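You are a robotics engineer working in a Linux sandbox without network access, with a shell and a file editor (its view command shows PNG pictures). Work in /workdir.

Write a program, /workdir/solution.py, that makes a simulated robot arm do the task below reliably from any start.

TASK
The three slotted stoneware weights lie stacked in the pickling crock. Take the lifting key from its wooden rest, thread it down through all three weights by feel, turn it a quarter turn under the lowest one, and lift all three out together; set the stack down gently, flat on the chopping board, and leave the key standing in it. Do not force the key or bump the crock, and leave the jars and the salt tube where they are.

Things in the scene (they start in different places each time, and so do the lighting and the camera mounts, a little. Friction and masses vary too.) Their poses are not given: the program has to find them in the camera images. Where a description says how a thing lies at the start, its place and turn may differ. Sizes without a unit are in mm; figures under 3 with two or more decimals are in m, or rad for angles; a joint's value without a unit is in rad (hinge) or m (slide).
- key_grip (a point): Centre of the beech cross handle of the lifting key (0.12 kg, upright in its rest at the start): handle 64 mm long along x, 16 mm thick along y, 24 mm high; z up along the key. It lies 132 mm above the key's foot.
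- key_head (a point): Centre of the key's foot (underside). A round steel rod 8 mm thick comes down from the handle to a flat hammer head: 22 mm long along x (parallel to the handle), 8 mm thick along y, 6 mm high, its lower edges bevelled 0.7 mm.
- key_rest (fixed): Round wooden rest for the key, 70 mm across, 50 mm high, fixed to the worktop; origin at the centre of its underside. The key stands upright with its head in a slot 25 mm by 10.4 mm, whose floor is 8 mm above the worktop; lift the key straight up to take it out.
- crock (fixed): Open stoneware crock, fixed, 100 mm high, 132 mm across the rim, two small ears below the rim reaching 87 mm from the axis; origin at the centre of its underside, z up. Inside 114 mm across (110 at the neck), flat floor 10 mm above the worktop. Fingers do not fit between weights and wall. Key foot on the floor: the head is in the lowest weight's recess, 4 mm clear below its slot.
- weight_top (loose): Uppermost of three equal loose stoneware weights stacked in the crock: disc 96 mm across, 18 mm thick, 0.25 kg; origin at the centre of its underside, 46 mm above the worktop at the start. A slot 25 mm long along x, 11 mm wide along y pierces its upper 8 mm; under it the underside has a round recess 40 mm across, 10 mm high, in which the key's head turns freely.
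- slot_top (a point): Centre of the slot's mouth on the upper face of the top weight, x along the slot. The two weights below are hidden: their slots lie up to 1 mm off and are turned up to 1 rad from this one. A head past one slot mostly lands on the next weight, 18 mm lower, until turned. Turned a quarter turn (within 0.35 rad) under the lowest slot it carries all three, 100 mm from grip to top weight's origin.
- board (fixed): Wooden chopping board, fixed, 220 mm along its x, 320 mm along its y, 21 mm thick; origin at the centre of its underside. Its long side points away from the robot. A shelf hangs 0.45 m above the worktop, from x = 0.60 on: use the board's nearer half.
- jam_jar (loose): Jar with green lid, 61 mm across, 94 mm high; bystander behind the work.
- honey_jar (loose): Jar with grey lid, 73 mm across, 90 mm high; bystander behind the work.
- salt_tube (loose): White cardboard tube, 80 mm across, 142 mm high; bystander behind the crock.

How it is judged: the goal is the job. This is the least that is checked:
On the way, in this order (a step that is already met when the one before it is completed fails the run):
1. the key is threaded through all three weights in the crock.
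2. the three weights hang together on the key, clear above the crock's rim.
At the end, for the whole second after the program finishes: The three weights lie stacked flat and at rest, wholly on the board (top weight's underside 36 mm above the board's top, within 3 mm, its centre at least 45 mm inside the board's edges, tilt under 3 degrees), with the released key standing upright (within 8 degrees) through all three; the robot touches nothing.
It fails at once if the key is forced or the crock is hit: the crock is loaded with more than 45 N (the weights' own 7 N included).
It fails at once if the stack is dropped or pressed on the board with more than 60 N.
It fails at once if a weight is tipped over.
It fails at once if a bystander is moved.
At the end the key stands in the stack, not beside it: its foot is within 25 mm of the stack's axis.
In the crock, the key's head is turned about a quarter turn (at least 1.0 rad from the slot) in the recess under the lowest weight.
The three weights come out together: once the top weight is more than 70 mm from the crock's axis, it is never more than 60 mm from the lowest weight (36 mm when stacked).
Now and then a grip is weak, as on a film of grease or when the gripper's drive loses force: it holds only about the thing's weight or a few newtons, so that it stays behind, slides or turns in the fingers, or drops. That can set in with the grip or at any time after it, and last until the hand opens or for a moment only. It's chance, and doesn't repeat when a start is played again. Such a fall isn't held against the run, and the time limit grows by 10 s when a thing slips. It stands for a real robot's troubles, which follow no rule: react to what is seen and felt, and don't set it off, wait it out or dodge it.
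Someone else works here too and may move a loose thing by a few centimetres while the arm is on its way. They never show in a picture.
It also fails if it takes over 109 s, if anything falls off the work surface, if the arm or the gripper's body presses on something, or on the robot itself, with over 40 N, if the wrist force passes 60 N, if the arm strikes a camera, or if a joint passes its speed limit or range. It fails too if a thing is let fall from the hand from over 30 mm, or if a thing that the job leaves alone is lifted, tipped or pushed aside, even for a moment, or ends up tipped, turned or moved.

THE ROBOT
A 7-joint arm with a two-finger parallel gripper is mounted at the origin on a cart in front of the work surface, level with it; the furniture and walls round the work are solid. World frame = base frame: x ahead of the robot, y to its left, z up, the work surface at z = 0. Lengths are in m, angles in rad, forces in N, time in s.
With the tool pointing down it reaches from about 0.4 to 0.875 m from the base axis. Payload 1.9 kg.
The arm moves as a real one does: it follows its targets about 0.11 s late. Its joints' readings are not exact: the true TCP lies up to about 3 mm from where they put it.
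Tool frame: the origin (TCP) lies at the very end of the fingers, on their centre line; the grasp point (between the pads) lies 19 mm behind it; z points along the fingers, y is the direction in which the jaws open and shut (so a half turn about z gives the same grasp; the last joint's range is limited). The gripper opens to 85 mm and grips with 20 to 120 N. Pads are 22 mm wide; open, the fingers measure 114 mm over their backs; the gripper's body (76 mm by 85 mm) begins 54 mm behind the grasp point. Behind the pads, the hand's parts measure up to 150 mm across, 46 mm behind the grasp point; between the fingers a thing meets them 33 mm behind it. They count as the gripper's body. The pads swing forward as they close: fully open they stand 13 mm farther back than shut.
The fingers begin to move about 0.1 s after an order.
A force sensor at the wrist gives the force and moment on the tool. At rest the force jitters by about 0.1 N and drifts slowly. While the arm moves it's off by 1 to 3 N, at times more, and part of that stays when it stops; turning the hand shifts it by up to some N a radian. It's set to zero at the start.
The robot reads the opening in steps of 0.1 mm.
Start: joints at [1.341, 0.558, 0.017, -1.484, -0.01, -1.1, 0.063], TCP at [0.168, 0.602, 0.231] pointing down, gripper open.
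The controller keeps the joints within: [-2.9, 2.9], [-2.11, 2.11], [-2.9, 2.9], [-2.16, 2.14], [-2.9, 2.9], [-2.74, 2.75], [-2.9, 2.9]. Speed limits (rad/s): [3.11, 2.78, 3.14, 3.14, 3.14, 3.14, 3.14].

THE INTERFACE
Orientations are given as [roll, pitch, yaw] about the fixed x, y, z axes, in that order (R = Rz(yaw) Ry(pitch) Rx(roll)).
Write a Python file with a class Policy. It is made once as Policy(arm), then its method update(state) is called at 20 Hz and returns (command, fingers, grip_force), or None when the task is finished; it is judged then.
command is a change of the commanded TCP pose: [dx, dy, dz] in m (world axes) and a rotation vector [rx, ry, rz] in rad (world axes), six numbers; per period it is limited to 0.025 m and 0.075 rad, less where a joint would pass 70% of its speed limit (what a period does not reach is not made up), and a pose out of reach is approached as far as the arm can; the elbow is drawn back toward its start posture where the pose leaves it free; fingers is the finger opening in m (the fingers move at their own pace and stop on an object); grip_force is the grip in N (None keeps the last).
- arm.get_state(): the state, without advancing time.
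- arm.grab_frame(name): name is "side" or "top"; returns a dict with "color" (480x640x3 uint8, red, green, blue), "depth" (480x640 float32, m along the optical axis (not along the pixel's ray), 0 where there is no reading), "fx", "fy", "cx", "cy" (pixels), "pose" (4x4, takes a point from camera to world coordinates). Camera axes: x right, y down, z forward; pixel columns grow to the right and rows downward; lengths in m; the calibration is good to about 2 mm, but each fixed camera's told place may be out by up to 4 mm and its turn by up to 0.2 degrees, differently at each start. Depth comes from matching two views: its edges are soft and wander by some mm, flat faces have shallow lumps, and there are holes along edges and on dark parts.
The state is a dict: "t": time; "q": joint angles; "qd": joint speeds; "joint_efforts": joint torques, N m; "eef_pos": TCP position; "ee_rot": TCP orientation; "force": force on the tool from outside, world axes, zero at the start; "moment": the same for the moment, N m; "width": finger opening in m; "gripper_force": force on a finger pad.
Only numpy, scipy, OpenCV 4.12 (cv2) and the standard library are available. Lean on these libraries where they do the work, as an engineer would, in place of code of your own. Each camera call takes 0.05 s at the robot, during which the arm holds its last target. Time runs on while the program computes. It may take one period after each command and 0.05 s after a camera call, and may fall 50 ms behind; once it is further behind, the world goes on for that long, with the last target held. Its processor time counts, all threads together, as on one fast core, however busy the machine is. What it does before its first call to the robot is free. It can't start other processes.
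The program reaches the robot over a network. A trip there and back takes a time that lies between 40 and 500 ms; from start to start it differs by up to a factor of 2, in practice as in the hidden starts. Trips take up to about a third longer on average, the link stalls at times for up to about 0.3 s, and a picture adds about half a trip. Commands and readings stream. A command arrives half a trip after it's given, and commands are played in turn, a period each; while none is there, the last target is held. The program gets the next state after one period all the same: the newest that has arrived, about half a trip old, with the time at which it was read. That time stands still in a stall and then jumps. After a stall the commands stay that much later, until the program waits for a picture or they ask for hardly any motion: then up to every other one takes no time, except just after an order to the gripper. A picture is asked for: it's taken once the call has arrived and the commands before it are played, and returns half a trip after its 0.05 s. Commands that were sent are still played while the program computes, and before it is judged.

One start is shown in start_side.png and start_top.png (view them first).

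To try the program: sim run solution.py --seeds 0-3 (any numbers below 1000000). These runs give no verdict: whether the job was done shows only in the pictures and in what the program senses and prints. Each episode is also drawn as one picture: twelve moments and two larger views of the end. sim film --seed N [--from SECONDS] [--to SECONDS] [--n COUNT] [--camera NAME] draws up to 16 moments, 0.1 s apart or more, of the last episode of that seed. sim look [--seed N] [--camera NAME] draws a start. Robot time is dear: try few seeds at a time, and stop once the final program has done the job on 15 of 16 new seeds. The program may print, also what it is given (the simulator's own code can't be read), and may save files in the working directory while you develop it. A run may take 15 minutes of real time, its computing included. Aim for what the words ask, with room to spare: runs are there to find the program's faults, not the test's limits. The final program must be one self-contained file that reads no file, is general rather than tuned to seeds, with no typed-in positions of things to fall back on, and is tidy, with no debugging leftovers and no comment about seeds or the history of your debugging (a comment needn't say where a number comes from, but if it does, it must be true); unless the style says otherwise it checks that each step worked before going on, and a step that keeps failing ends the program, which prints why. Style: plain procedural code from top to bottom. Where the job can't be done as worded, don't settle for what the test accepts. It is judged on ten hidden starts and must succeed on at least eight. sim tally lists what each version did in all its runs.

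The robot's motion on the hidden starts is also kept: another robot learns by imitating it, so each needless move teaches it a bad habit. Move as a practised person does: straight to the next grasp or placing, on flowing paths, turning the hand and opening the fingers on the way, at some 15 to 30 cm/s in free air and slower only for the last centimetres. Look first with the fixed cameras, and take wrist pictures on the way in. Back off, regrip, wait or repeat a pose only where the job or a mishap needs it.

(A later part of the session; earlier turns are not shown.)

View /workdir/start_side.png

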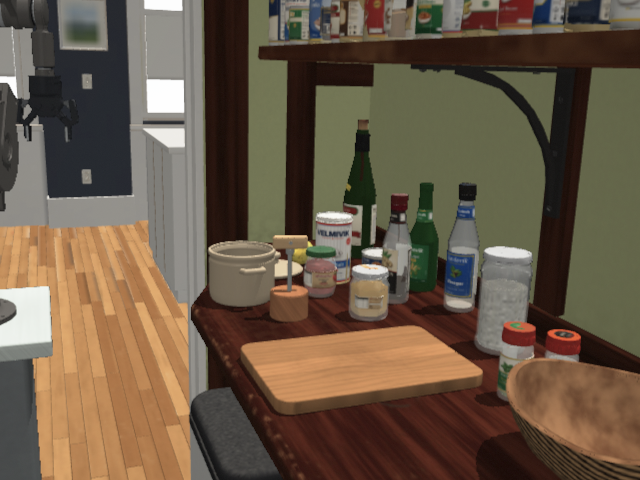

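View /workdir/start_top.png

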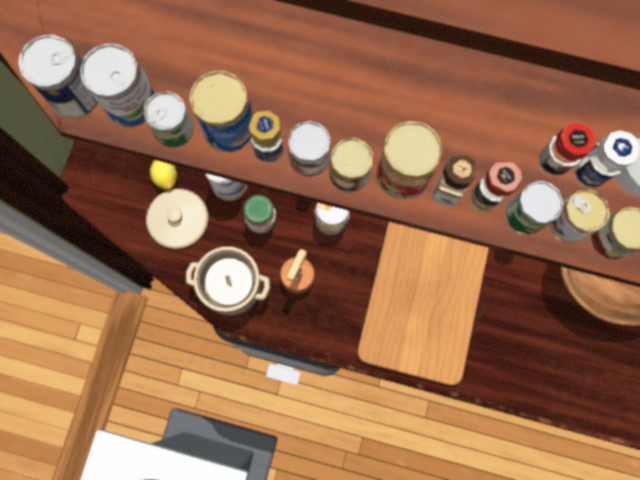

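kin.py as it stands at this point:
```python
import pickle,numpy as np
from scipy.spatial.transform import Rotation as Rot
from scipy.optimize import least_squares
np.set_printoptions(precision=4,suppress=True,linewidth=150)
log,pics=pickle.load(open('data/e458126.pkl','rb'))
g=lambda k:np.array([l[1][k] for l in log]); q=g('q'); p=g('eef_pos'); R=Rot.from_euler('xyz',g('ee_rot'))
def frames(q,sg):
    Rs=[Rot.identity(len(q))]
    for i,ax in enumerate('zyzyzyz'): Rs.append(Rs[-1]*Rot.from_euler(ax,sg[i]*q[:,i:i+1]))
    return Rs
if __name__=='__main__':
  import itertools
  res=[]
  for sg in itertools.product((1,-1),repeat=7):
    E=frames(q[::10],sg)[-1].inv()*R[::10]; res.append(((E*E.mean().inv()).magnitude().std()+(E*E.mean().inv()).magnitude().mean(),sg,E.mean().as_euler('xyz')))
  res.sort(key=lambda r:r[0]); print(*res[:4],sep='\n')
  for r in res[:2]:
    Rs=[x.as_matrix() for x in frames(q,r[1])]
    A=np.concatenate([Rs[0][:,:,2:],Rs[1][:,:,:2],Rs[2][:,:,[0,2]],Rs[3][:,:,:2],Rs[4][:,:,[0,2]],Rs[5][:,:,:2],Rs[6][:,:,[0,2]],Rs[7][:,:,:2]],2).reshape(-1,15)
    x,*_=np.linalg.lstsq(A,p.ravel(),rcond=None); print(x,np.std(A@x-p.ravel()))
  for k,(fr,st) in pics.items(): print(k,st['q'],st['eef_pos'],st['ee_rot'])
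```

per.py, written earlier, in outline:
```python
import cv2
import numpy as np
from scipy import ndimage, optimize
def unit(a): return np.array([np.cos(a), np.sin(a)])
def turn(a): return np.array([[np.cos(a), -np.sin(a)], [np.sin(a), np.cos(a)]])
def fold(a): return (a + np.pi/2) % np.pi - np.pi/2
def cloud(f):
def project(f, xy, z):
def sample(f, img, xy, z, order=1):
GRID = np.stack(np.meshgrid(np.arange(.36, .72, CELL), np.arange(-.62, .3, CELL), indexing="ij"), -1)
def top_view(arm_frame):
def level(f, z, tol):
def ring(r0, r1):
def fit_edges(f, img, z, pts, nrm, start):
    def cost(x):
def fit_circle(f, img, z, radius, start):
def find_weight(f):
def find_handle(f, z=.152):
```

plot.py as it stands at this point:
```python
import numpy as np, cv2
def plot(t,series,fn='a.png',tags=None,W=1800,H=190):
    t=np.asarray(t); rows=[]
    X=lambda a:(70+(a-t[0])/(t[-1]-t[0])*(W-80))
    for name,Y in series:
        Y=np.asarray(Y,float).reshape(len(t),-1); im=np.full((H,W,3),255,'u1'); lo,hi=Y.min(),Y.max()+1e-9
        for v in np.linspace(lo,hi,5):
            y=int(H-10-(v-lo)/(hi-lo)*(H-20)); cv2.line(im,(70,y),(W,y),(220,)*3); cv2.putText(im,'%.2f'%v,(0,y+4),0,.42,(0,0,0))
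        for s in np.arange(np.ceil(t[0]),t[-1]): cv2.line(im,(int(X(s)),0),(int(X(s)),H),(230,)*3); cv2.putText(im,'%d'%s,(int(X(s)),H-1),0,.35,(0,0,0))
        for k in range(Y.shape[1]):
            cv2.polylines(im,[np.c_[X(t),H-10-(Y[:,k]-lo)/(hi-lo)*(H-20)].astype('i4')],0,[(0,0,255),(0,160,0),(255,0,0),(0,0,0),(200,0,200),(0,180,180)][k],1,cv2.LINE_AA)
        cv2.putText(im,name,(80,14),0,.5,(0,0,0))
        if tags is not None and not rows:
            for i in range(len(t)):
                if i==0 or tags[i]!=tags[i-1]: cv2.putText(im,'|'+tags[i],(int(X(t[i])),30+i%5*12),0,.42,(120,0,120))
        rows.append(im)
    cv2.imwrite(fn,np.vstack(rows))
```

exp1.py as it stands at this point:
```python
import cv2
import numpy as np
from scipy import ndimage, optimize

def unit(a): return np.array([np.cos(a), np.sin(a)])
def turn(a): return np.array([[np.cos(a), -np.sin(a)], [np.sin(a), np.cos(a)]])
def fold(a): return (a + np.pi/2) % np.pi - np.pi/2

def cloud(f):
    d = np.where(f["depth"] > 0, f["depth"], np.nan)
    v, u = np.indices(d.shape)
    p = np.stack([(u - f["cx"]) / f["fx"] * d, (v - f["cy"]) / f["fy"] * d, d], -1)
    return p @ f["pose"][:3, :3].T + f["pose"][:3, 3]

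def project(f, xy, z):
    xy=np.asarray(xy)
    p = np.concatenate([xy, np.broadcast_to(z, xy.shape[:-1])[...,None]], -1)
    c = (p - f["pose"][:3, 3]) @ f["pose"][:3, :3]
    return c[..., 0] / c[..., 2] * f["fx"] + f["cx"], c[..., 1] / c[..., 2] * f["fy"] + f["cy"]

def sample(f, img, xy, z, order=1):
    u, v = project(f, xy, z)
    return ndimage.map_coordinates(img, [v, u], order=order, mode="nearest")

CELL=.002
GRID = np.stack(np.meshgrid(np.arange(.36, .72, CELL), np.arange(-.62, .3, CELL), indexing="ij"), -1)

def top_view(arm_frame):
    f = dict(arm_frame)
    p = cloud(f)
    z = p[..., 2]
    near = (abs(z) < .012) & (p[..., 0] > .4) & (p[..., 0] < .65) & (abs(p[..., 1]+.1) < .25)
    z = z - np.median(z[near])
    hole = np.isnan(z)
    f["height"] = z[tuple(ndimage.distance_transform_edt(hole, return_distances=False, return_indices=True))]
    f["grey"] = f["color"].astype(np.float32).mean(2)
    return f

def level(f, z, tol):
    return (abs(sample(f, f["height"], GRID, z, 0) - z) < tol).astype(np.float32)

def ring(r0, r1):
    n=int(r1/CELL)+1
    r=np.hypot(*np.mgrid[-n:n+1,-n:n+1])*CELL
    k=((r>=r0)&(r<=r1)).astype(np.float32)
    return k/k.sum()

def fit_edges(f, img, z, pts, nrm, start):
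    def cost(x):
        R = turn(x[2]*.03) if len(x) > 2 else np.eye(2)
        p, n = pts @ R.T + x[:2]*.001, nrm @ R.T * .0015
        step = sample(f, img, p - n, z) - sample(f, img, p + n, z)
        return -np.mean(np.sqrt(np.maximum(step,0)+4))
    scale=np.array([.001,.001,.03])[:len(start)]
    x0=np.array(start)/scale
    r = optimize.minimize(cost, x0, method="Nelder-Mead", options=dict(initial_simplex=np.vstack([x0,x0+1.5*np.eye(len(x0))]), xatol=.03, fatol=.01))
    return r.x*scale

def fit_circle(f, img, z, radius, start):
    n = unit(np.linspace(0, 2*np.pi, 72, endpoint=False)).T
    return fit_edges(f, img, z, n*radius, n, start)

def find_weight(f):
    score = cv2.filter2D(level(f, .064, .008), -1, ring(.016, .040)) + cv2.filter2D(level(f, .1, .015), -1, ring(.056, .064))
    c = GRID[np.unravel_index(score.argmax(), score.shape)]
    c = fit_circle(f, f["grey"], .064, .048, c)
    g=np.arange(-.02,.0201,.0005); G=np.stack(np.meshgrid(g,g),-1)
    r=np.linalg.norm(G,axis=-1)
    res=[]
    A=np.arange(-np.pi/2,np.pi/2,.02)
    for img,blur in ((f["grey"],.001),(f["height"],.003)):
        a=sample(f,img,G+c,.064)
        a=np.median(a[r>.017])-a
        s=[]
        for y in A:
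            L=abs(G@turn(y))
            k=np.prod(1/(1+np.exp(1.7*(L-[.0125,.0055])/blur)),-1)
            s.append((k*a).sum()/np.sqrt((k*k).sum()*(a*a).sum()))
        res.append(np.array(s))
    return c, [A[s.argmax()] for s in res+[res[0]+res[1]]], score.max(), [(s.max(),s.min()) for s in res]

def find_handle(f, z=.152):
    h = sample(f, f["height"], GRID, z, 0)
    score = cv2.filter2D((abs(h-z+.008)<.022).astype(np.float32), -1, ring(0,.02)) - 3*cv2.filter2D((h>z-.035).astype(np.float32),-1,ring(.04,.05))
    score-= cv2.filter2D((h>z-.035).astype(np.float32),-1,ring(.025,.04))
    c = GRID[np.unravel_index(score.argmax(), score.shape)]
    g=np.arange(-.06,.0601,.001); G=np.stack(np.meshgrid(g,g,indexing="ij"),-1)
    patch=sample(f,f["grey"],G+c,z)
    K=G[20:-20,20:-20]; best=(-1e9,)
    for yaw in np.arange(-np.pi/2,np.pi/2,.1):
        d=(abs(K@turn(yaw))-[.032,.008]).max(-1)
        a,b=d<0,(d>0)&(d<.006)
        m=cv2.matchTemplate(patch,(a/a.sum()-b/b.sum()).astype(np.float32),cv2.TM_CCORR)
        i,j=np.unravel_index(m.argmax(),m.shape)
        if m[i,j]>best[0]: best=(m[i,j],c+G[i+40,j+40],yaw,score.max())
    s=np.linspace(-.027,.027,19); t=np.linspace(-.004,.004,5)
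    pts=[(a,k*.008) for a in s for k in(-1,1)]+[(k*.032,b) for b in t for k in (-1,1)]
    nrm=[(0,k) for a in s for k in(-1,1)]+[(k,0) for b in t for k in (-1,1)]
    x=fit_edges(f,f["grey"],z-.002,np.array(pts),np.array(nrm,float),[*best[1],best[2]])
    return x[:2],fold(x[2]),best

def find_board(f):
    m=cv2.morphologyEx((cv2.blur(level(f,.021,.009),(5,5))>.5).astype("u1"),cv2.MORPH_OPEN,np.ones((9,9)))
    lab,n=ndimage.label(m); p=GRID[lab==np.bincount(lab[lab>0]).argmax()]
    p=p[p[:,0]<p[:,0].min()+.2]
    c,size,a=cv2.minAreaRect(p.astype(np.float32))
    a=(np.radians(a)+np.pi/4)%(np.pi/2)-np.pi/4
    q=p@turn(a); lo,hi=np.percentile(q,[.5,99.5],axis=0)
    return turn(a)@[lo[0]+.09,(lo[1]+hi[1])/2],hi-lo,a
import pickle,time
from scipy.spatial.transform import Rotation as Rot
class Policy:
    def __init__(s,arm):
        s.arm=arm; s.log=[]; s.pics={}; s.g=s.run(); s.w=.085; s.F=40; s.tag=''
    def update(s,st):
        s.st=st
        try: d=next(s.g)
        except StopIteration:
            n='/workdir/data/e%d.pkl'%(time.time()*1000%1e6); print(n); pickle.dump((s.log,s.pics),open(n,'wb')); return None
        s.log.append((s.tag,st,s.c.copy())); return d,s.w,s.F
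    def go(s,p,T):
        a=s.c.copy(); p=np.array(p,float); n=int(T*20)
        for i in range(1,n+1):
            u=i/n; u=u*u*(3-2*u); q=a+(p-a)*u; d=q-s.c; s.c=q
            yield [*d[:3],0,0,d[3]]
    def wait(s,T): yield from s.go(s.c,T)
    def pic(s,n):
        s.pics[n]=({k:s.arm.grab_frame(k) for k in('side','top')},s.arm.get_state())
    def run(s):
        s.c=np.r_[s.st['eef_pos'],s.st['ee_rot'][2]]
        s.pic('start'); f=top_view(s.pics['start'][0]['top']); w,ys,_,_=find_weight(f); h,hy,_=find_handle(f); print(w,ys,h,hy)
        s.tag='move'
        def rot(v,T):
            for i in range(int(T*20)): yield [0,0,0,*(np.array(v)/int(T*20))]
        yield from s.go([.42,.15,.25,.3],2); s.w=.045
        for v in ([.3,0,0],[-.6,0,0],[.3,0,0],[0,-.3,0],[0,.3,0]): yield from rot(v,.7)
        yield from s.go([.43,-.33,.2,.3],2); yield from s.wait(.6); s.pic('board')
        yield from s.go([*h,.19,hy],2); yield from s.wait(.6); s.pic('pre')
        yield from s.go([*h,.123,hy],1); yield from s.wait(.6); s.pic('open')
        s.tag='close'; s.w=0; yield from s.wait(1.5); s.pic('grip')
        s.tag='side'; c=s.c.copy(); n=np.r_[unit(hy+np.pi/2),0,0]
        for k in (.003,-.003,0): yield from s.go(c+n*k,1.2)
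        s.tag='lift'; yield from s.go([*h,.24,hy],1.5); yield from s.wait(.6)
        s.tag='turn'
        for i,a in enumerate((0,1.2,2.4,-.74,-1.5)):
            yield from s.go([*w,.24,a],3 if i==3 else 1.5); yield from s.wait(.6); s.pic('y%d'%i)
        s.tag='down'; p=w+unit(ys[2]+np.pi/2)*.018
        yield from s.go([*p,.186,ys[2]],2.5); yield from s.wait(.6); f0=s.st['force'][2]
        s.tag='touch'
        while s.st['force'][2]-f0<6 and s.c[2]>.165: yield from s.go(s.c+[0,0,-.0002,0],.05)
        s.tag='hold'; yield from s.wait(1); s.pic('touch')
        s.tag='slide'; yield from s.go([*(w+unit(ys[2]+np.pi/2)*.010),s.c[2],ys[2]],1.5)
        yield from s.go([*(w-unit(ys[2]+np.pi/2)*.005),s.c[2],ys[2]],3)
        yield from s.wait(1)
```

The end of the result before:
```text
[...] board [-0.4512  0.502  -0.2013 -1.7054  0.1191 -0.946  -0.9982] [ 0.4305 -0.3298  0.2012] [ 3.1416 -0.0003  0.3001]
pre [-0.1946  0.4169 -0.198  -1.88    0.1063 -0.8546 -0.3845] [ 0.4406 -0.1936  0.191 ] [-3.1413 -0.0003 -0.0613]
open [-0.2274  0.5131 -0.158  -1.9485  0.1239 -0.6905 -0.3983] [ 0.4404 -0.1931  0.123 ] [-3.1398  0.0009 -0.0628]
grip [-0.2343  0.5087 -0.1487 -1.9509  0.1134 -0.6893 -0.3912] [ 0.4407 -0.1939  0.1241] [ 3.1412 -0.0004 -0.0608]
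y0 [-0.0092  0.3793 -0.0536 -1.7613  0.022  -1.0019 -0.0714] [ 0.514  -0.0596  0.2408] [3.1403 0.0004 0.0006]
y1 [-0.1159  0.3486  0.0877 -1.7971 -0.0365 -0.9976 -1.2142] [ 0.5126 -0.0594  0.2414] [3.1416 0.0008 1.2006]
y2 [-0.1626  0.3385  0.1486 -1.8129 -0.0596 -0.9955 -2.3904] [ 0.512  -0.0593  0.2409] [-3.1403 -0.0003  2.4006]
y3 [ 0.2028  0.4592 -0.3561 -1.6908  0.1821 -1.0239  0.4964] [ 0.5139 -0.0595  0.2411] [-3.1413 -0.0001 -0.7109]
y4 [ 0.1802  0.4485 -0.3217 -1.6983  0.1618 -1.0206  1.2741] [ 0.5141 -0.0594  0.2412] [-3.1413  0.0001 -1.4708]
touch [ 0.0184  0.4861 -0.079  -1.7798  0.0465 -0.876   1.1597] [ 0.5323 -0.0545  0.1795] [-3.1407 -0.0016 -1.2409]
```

```bash
cd /workdir; cat > k2.py <<'E'
from kin import *
from per import cloud
import cv2
SG=(1,1,1,-1,1,-1,1)
OFF=np.array([[0,0,.3014],[0,.09,0],[0,0,.5098],[0,-.0698,0],[0,0,.3957],[0,-.054,0],[0,0,.3224],[0,0,0]])
def rot(ax,a):
    c,s=np.cos(a),np.sin(a)
    return np.array([[c,-s,0],[s,c,0],[0,0,1]]) if ax=='z' else np.array([[c,0,s],[0,1,0],[-s,0,c]])
def fk(q):
    Rs=[np.eye(3)]; ps=[np.zeros(3)]; ax=[]
    for i,a in enumerate('zyzyzyz'):
        ps.append(ps[-1]+Rs[-1]@OFF[i]); Rs.append(Rs[-1]@rot(a,SG[i]*q[i])); ax.append(Rs[-1][:,2 if a=='z' else 1]*SG[i])
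    J=np.array([np.r_[np.cross(a,ps[-1]-o),a] for a,o in zip(ax,ps[1:])]).T
    return ps,Rs,J
if __name__=='__main__':
    L=[]
    for k,(fr,st) in pics.items():
        ps,Rs,J=fk(st['q'])
        for f in fr.values():
            P=cloud(f).reshape(-1,3); P=P[np.isfinite(P[:,0])&(P[:,0]<.595)]; P=(P-ps[6])@Rs[5]; L.append(P[(abs(P)<.15).all(1)])
    L=np.vstack(L); ims=[]
    for a,b in((1,0),(1,2),(0,2)):
        H=np.histogram2d(L[:,b],L[:,a],300,[[-.15,.15]]*2)[0]; im=cv2.resize(np.clip(H*60,0,255).astype('u1')[::-1],(600,600)); im[::40,::4]=128; im[::4,20::40]=128; ims.append(im)
    f=pics['start'][0]; S=np.vstack([cloud(x).reshape(-1,3) for x in f.values()]); S=S[np.isfinite(S[:,0])&(abs(S[:,1]+.15)<.45)&(S[:,2]>.35)&(S[:,2]<.65)&(S[:,0]>.5)&(S[:,0]<.8)]
    H=np.histogram2d(S[:,2],S[:,0],300,[[.35,.65],[.5,.8]])[0]; a=cv2.resize(np.clip(H*20,0,255).astype('u1')[::-1],(600,600)); a[::100,::4]=128; a[::4,::100]=128
    S=S[S[:,2]>.5]; H=np.histogram2d(S[:,0],S[:,1],[300,600],[[.5,.8],[-.4,.2]])[0]; b=cv2.resize(np.clip(H*200,0,255).astype('u1')[::-1],(1200,600)); b[::100,::4]=128; b[::4,::100]=128
    cv2.imwrite('a.png',np.vstack([np.hstack(ims),np.hstack([a,b])]))
    # null-space motion
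    t=g('t'); q0=q[0]; rows=[]
    for i in range(0,len(q)-10,10):
        J=fk(q[i+5])[2]; n=np.linalg.svd(J)[2][-1]; n*=np.sign(n[2]); rows.append((t[i],n@(q[i+10]-q[i]),n@(q0-q[i+5]),*(q[i+10]-q[i])[[0,2,6]],q[i,2]))
    print(n); print(np.array(rows)[:80])
E
python3 k2.py
```

View /workdir/a.png

```text
[-0.474  -0.1509  0.6539 -0.167  -0.3983  0.0449  0.3694]
[[ 0.      0.0009 -0.     -0.0031 -0.0083  0.0048  0.0174]
 [ 1.225   0.0047 -0.0025 -0.0842 -0.1154  0.0319  0.0091]
 [ 1.725   0.0237 -0.0241 -0.2106 -0.1579 -0.0214 -0.1064]
 [ 2.2333  0.0425 -0.0605 -0.2588 -0.096  -0.0743 -0.2643]
 [ 2.7333  0.0389 -0.1036 -0.1563  0.027  -0.1093 -0.3603]
 [ 3.2333  0.0467 -0.1753 -0.2001  0.0695 -0.2415 -0.3333]
 [ 3.7333  0.0339 -0.2324  0.2762 -0.0322  0.4483 -0.2638]
 [ 4.2333  0.0176 -0.2292  0.1092 -0.0193  0.1775 -0.2959]
 [ 4.725   0.0297 -0.2491 -0.1577  0.0514 -0.197  -0.3153]
 [ 5.2333  0.0252 -0.3041  0.0636 -0.0229  0.0776 -0.2639]
 [ 5.725  -0.0353 -0.3004  0.064  -0.046   0.0398 -0.2868]
 [ 6.2333  0.0114 -0.2796 -0.151   0.0702 -0.16   -0.3327]
 [ 6.725   0.0237 -0.2895 -0.1463 -0.0113 -0.1825 -0.2625]
 [ 7.2333  0.0254 -0.3074 -0.3531 -0.0475 -0.419  -0.2738]
 [ 7.7333  0.0337 -0.2284 -0.3883  0.0279 -0.3505 -0.3213]
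 [ 8.2333  0.0467 -0.1771 -0.1721  0.0555 -0.1031 -0.2934]
 [ 8.725   0.0622 -0.2639 -0.0244  0.04    0.0256 -0.2379]
 [10.1083  0.0389 -0.3041  0.0433  0.0042  0.1161 -0.1979]
 [10.6     0.0404 -0.3681  0.1048 -0.0095  0.2137 -0.1937]
 [11.1167  0.0329 -0.419   0.0944 -0.0094  0.1951 -0.2032]
 [11.6167  0.0143 -0.4537  0.0278 -0.004   0.0727 -0.2126]
 [12.1167  0.0269 -0.4945 -0.0134  0.0192  0.0083 -0.2166]
 [13.2917  0.0204 -0.4954 -0.0164  0.0192 -0.0062 -0.1974]
 [13.8     0.0047 -0.4171 -0.0131  0.0158 -0.0105 -0.1782]
 [14.3     0.0057 -0.4004 -0.0032  0.0044  0.0029 -0.1624]
 [15.4917  0.0058 -0.4083 -0.0022  0.0025  0.002  -0.158 ]
 [15.9833  0.0056 -0.4163 -0.002   0.0031  0.0024 -0.1554]
 [16.4917  0.006  -0.4222 -0.0026  0.0035  0.0026 -0.1523]
 [17.6833  0.0039 -0.4267 -0.      0.0017  0.0032 -0.1488]
 [18.1833  0.005  -0.4334 -0.      0.0019  0.0051 -0.1471]
 [18.6833  0.0032 -0.4383 -0.      0.0017  0.0019 -0.1452]
 [19.1833  0.0046 -0.4427 -0.0073  0.0035 -0.0015 -0.1434]
 [19.675   0.0032 -0.448  -0.0058  0.0033 -0.0029 -0.1399]
 [20.1833  0.0025 -0.4517 -0.0003  0.0018  0.     -0.1366]
 [20.6833  0.0037 -0.4547 -0.      0.0015  0.0046 -0.1348]
 [21.175   0.0073 -0.4588 -0.      0.0007  0.0058 -0.1332]
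 [21.675   0.0052 -0.5475  0.0089 -0.0045  0.018  -0.1325]
 [22.1667  0.0016 -0.6473  0.0049 -0.005   0.0165 -0.137 ]
 [22.6667  0.0066 -0.6899 -0.0009  0.0054  0.0047 -0.142 ]
 [23.1833  0.015  -0.7045 -0.0024  0.0106  0.0169 -0.1367]
 [23.6833  0.0007 -0.7181  0.1001  0.0338  0.1078 -0.1261]
 [24.175  -0.0034 -0.7019  0.1019  0.0357  0.1153 -0.0923]
 [24.6833 -0.0033 -0.683   0.0238  0.0066  0.025  -0.0566]
 [25.1833 -0.011  -0.6762  0.0024 -0.004  -0.0225 -0.05  ]
 [26.3667 -0.0248 -0.658  -0.0497  0.0687 -0.3665 -0.0539]
 [26.8667 -0.0339 -0.6589 -0.0673  0.0883 -0.5201  0.0147]
 [27.3583 -0.0357 -0.631  -0.015   0.0194 -0.2207  0.103 ]
 [27.8583 -0.0462 -0.5728  0.0255 -0.0351 -0.0172  0.1224]
 [29.0583 -0.0583 -0.5398 -0.0169  0.0242 -0.3022  0.0874]
 [29.5583 -0.0589 -0.4932 -0.0558  0.0722 -0.5452  0.1115]
 [30.0583 -0.0573 -0.4432 -0.0146  0.0189 -0.2992  0.1837]
 [30.5417 -0.0716 -0.3905  0.0405 -0.054  -0.0261  0.2026]
 [31.7417 -0.0396 -0.3215  0.044  -0.0579  0.1292  0.1486]
 [32.2417 -0.0276 -0.2383  0.0947 -0.1253  0.4704  0.0907]
 [32.7417  0.0083 -0.1599  0.1068 -0.1463  0.6473 -0.0346]
 [33.2333  0.0471 -0.1175  0.0963 -0.1392  0.6928 -0.1809]
 [33.7417  0.0774 -0.1253  0.0628 -0.0964  0.5803 -0.3201]
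 [34.2417  0.0844 -0.1882  0.0134 -0.0213  0.3103 -0.4165]
 [34.7417  0.1273 -0.2822 -0.0528  0.0817  0.0566 -0.4378]
 [35.9167  0.0433 -0.3896 -0.0062  0.0106  0.0858 -0.3561]
 [36.425   0.0891 -0.4738  0.0106 -0.0207  0.3195 -0.3455]
 [36.925   0.0552 -0.5514  0.0117 -0.018   0.222  -0.3661]
 [37.2667  0.0582 -0.6004 -0.006   0.0178  0.1285 -0.3842]
 [37.925   0.094  -0.7018 -0.0436  0.0621  0.0263 -0.3664]
 [39.2417  0.0554 -0.7616 -0.0333  0.0489 -0.0163 -0.3043]
 [39.7417  0.0386 -0.8208 -0.0289  0.044  -0.0385 -0.2554]
 [40.1917  0.0322 -0.8633 -0.0271  0.042  -0.0469 -0.2115]
 [40.75    0.024  -0.8966 -0.0203  0.0313 -0.0347 -0.1694]
 [41.25    0.017  -0.9213 -0.0105  0.0158 -0.0068 -0.1382]
 [41.7417  0.0152 -0.9381 -0.007   0.01    0.0067 -0.1224]
 [42.25    0.0126 -0.9542 -0.0057  0.008   0.0044 -0.1124]
 [42.7333  0.0109 -0.9673 -0.0051  0.0072  0.0036 -0.1044]
 [43.25    0.0088 -0.9783 -0.0041  0.0057  0.0028 -0.0972]
 [43.75    0.0067 -0.9875 -0.0033  0.0045  0.0023 -0.0915]
 [44.25    0.0055 -0.9938 -0.0027  0.0037  0.0021 -0.087 ]
 [44.75    0.0066 -0.9991 -0.003   0.0043  0.0026 -0.0833]
 [45.95    0.0014 -1.0035 -0.0011  0.001   0.     -0.079 ]
 [46.4333  0.0045 -1.0087 -0.0019  0.0011 -0.     -0.0781]
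 [46.95    0.0027 -1.0147 -0.0019  0.     -0.0006 -0.0769]
 [47.45    0.0019 -1.017  -0.0011  0.0012 -0.     -0.0769]]
```

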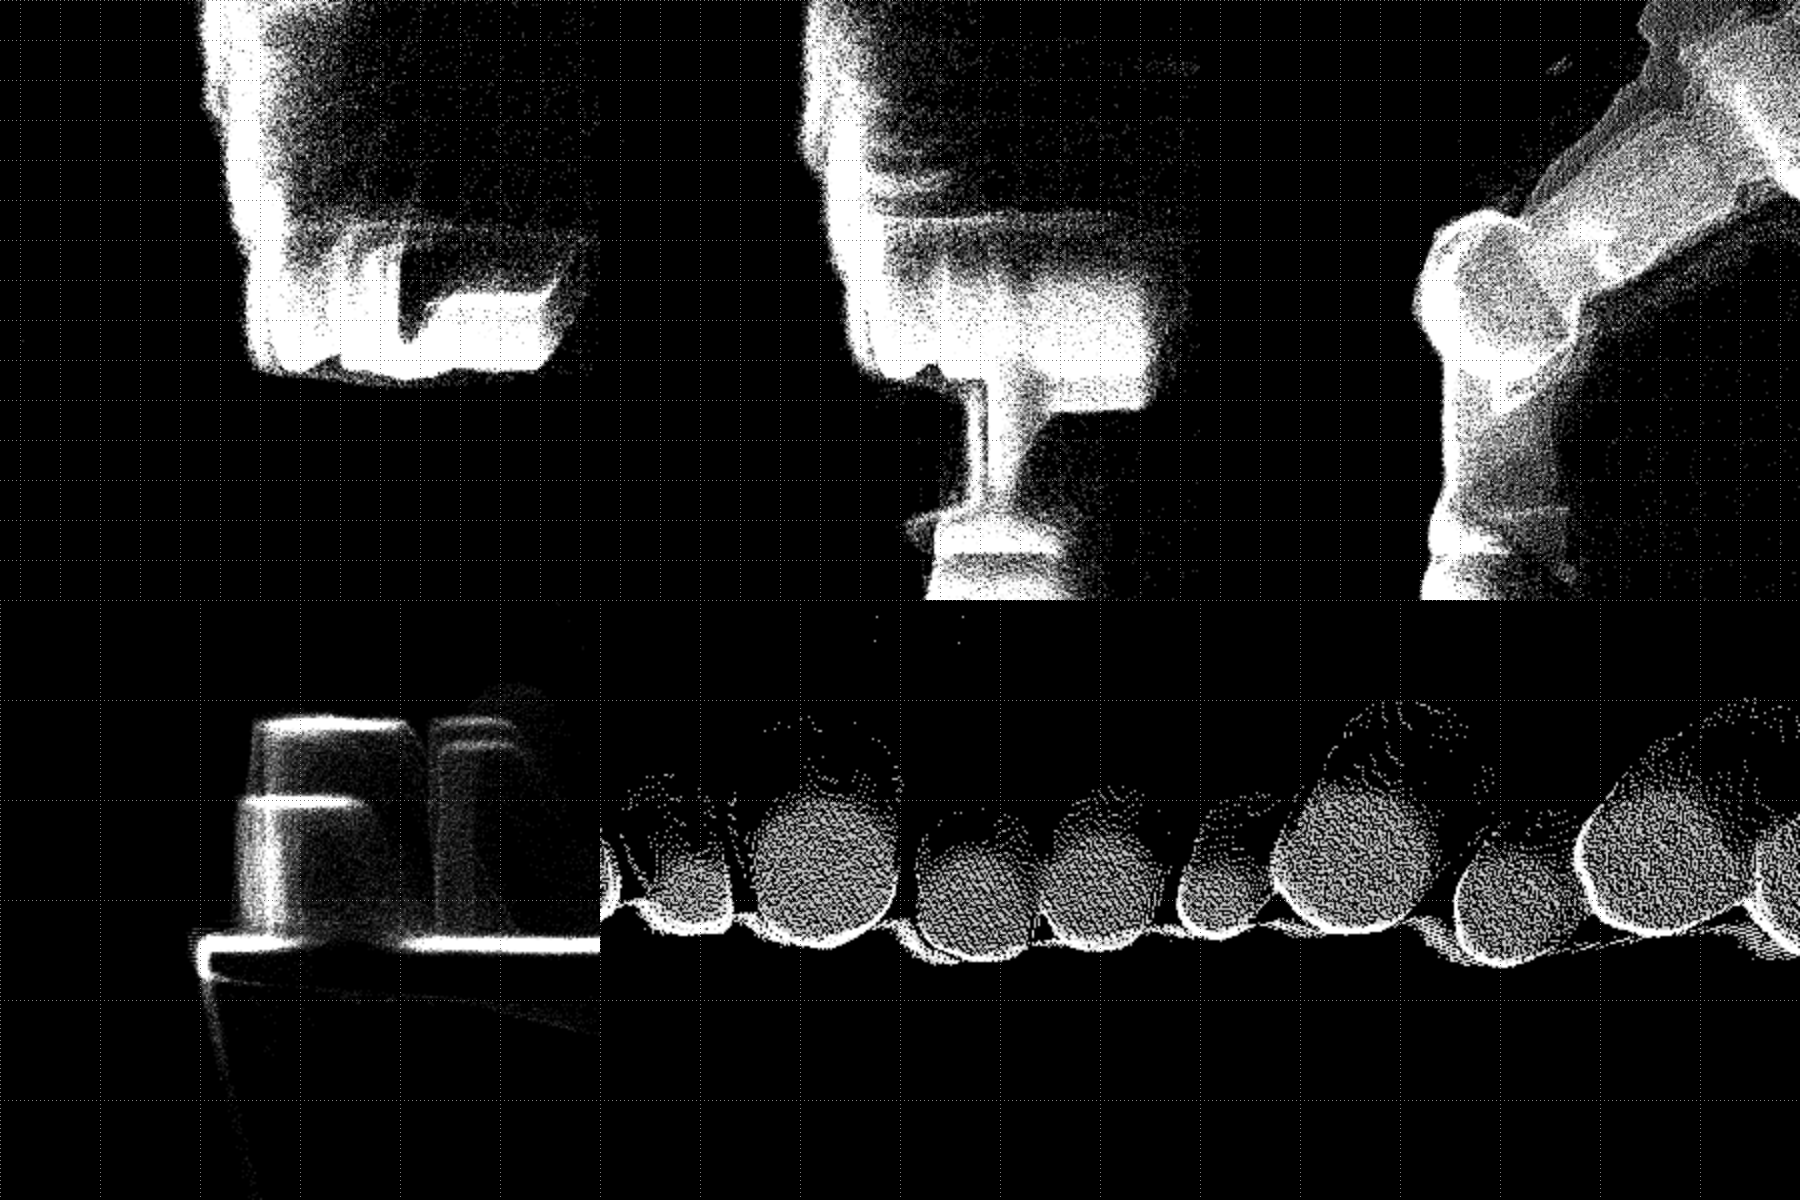

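```bash
cd /workdir; cat > k3.py <<'E'
from k2 import *
from plot import plot
t=g('t'); q0=q[0]; A=[];b=[]
for i in range(0,len(q)-10,5):
    if t[i+10]-t[i]>.55: continue
    J=fk(q[i+5])[2]; n=np.linalg.svd(J)[2][-1]; n*=np.sign(n[2]); A.append(n*(q0-q[i+3])); b.append(n@(q[i+10]-q[i])/10)
A=np.array(A);b=np.array(b); x=np.linalg.lstsq(A,b,rcond=None)[0]; print(x,np.std(A@x-b),np.std(b))
c=np.array([l[2] for l in log]); tags=[l[0] for l in log]
i=(t>21)&(t<47)
E=g('joint_efforts'); from scipy.ndimage import gaussian_filter1d as gf
plot(t[i],[('q%d, effort'%(j+1),np.c_[(q[i,j]-q[i,j].mean())/q[i,j].std()*E[i,j].std(),E[i,j]-E[i,j].mean()]) for j in range(7)]+[('err',np.clip(p-c[:,:3],-.006,.006)[i]*1000)],tags=list(np.array(tags)[i]),H=170)
E
python3 k3.py
```

View /workdir/a.png

```text
[-0.0016  0.0061  0.025   0.0674  0.0253 -0.0336 -0.0004] 0.0008360292602327072 0.0029202336403188383
```

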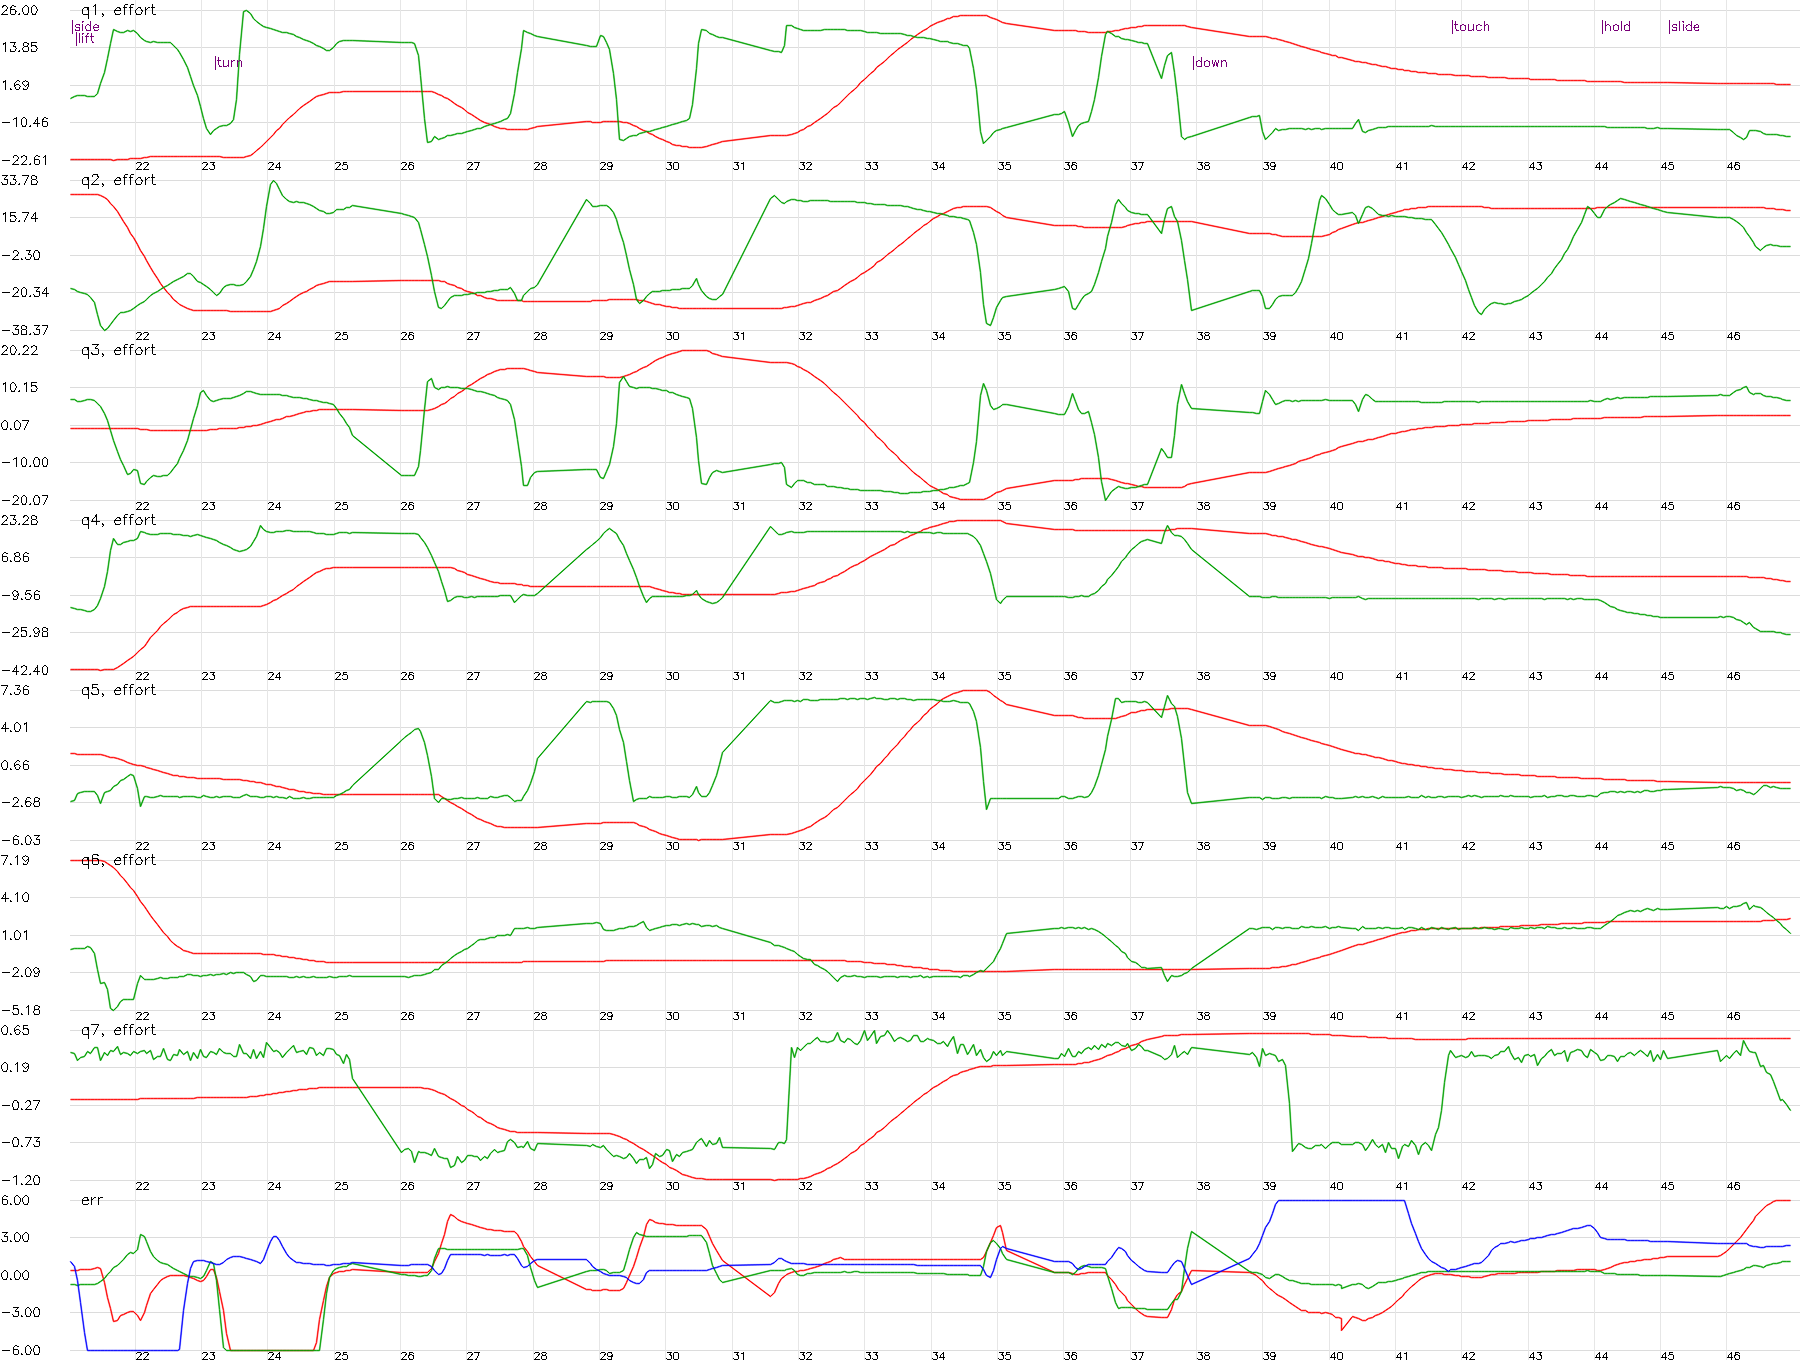

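```bash
cd /workdir; python3 - <<'E'
s=open('exp1.py').read()
s=s[:s.index("    def run(s):")]+'''    def lin(s,d,T):
        n=int(T*20); d=np.array(d,float)/n
        for i in range(n):
            s.c=s.c+d; yield [*d[:3],0,0,d[3]]
    def run(s):
        s.c=np.r_[s.st['eef_pos'],s.st['ee_rot'][2]]
        s.tag='move'; s.w=.02
        yield from s.go([.42,.15,.23,.3],2.5)
        yield from s.go([.49,-.04,.19,0],1.5); yield from s.wait(3)
        for v,a in((.4,1.2),(.4,-2.4),(.8,2.4),(.2,-.8)):
            s.tag='yaw'; yield from s.lin([0,0,0,a],abs(a)/v)
            if v!=.4 or a<0: s.tag='wait'; yield from s.wait(3)
        for d in ([0,0,-.02,0],[0,0,.02,0],[0,0,-.006,0],[0,.006,0,0],[0,-.006,0,0],[.006,0,0,0],[-.006,0,0,0]):
            s.tag='lin'; yield from s.lin(d,2); s.tag='wait'; yield from s.wait(1.5)
'''
s=s.replace("s.log.append((s.tag,st,s.c.copy()));","s.log.append((s.tag,st,s.c.copy(),d));")
open('exp2.py','w').write(s)
E
sim run exp2.py --seeds 2; cat > k4.py <<'E'
from k2 import *
from plot import plot
import glob,os
log,_=pickle.load(open(max(glob.glob('data/e*'),key=os.path.getmtime),'rb'))
g=lambda k:np.array([l[1][k] for l in log]); q=g('q'); p=g('eef_pos'); t=g('t'); E=g('joint_efforts')
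c=np.array([l[2] for l in log]); tags=np.array([l[0] for l in log]); D=np.array([l[3] for l in log])
def ik(W,sub=1):
    x=q[0].copy(); Q=[]; P=fk(x)[0][-1]; R=fk(x)[1][-1]
    for d in D:
        P=P+d[:3]; R=Rot.from_rotvec(d[3:]).as_matrix()@R
        for it in range(3):
            ps,Rs,J=fk(x); Jp=np.linalg.pinv(J); e=np.r_[P-ps[-1],Rot.from_matrix(R@Rs[-1].T).as_rotvec()]
            x=x+Jp@e+(it==0)*(np.eye(7)-Jp@J)@(W*(q[0]-x))
        Q.append(x)
    return np.array(Q)
if __name__=='__main__':
  for W in ([0,0,1,0,0,0,0],[0,0,1,0,1,0,0],[0,1,1,1,1,1,0],[0,1,1,1,0,0,0]):
    for k in (.02,.025,.03,.04,.05):
        Q=ik(np.array(W)*k); print(W,k,np.std(Q[:-7,2]-q[7:,2]),np.mean(Q[:-7,2]-q[7:,2]))
  i=t>4; cd=np.vstack([c[:7],c[:-7]])
  plot(t[i],[('err',np.clip(p-cd[:,:3],-.006,.006)[i]*1000),('yaw',c[i,3]),('tilt mrad',np.c_[(g('ee_rot')[i,0]%(2*np.pi))-np.pi,g('ee_rot')[i,1]]*1000),('F',g('force')[i]),('q',q[i][:,[0,2,4]]),('E',E[i,:6]-E[i,:6].mean(0)),('lat',(t-np.arange(len(t))*.05)[i])],tags=list(tags[i]),H=200)
E
python3 k4.py
```

View /workdir/a.png

```text
seed 2: ran (57.79 s)
  peaks (forces smoothed over 0.04 s; joint_speed as a share of its limit): {'wrist_N': 0.98, 'joint_speed': 0.24}
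  printed:
    /workdir/data/e803785.pkl
seed 2 drawn, picture: /workdir/pics/film_9_2.png
1 run
[0, 0, 1, 0, 0, 0, 0] 0.02 0.05024405867666781 0.08601710450602365
[0, 0, 1, 0, 0, 0, 0] 0.025 0.035754940724695344 0.09469447320713996
[0, 0, 1, 0, 0, 0, 0] 0.03 0.025637158881966462 0.10062460884248842
[0, 0, 1, 0, 0, 0, 0] 0.04 0.020360956588726796 0.10828635028584627
[0, 0, 1, 0, 0, 0, 0] 0.05 0.028369823695729546 0.11307547657706873
[0, 0, 1, 0, 1, 0, 0] 0.02 0.035870407118481724 0.09845591984305595
[0, 0, 1, 0, 1, 0, 0] 0.025 0.024433003468163083 0.10481576723246758
[0, 0, 1, 0, 1, 0, 0] 0.03 0.020395132005016928 0.10915373780211046
[0, 0, 1, 0, 1, 0, 0] 0.04 0.028198610357790983 0.11474768191506465
[0, 0, 1, 0, 1, 0, 0] 0.05 0.03950631973877882 0.11823602320958812
[0, 1, 1, 1, 1, 1, 0] 0.02 0.021310691390933324 -0.0032031467243869454
[0, 1, 1, 1, 1, 1, 0] 0.025 0.008407847501859416 0.0009504920505364243
[0, 1, 1, 1, 1, 1, 0] 0.03 0.008697268283161343 0.0037982445471576847
[0, 1, 1, 1, 1, 1, 0] 0.04 0.025333617427548402 0.007488927642249824
[0, 1, 1, 1, 1, 1, 0] 0.05 0.038350873124033895 0.009799435569341172
[0, 1, 1, 1, 0, 0, 0] 0.02 0.03587239933431756 -0.02751759657061128
[0, 1, 1, 1, 0, 0, 0] 0.025 0.02221149176550892 -0.0221749208843285
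[0, 1, 1, 1, 0, 0, 0] 0.03 0.012019236314850728 -0.01846186077148275
[0, 1, 1, 1, 0, 0, 0] 0.04 0.013231068632137914 -0.013567391174175523
[0, 1, 1, 1, 0, 0, 0] 0.05 0.025830727495313344 -0.010443374669516588
```

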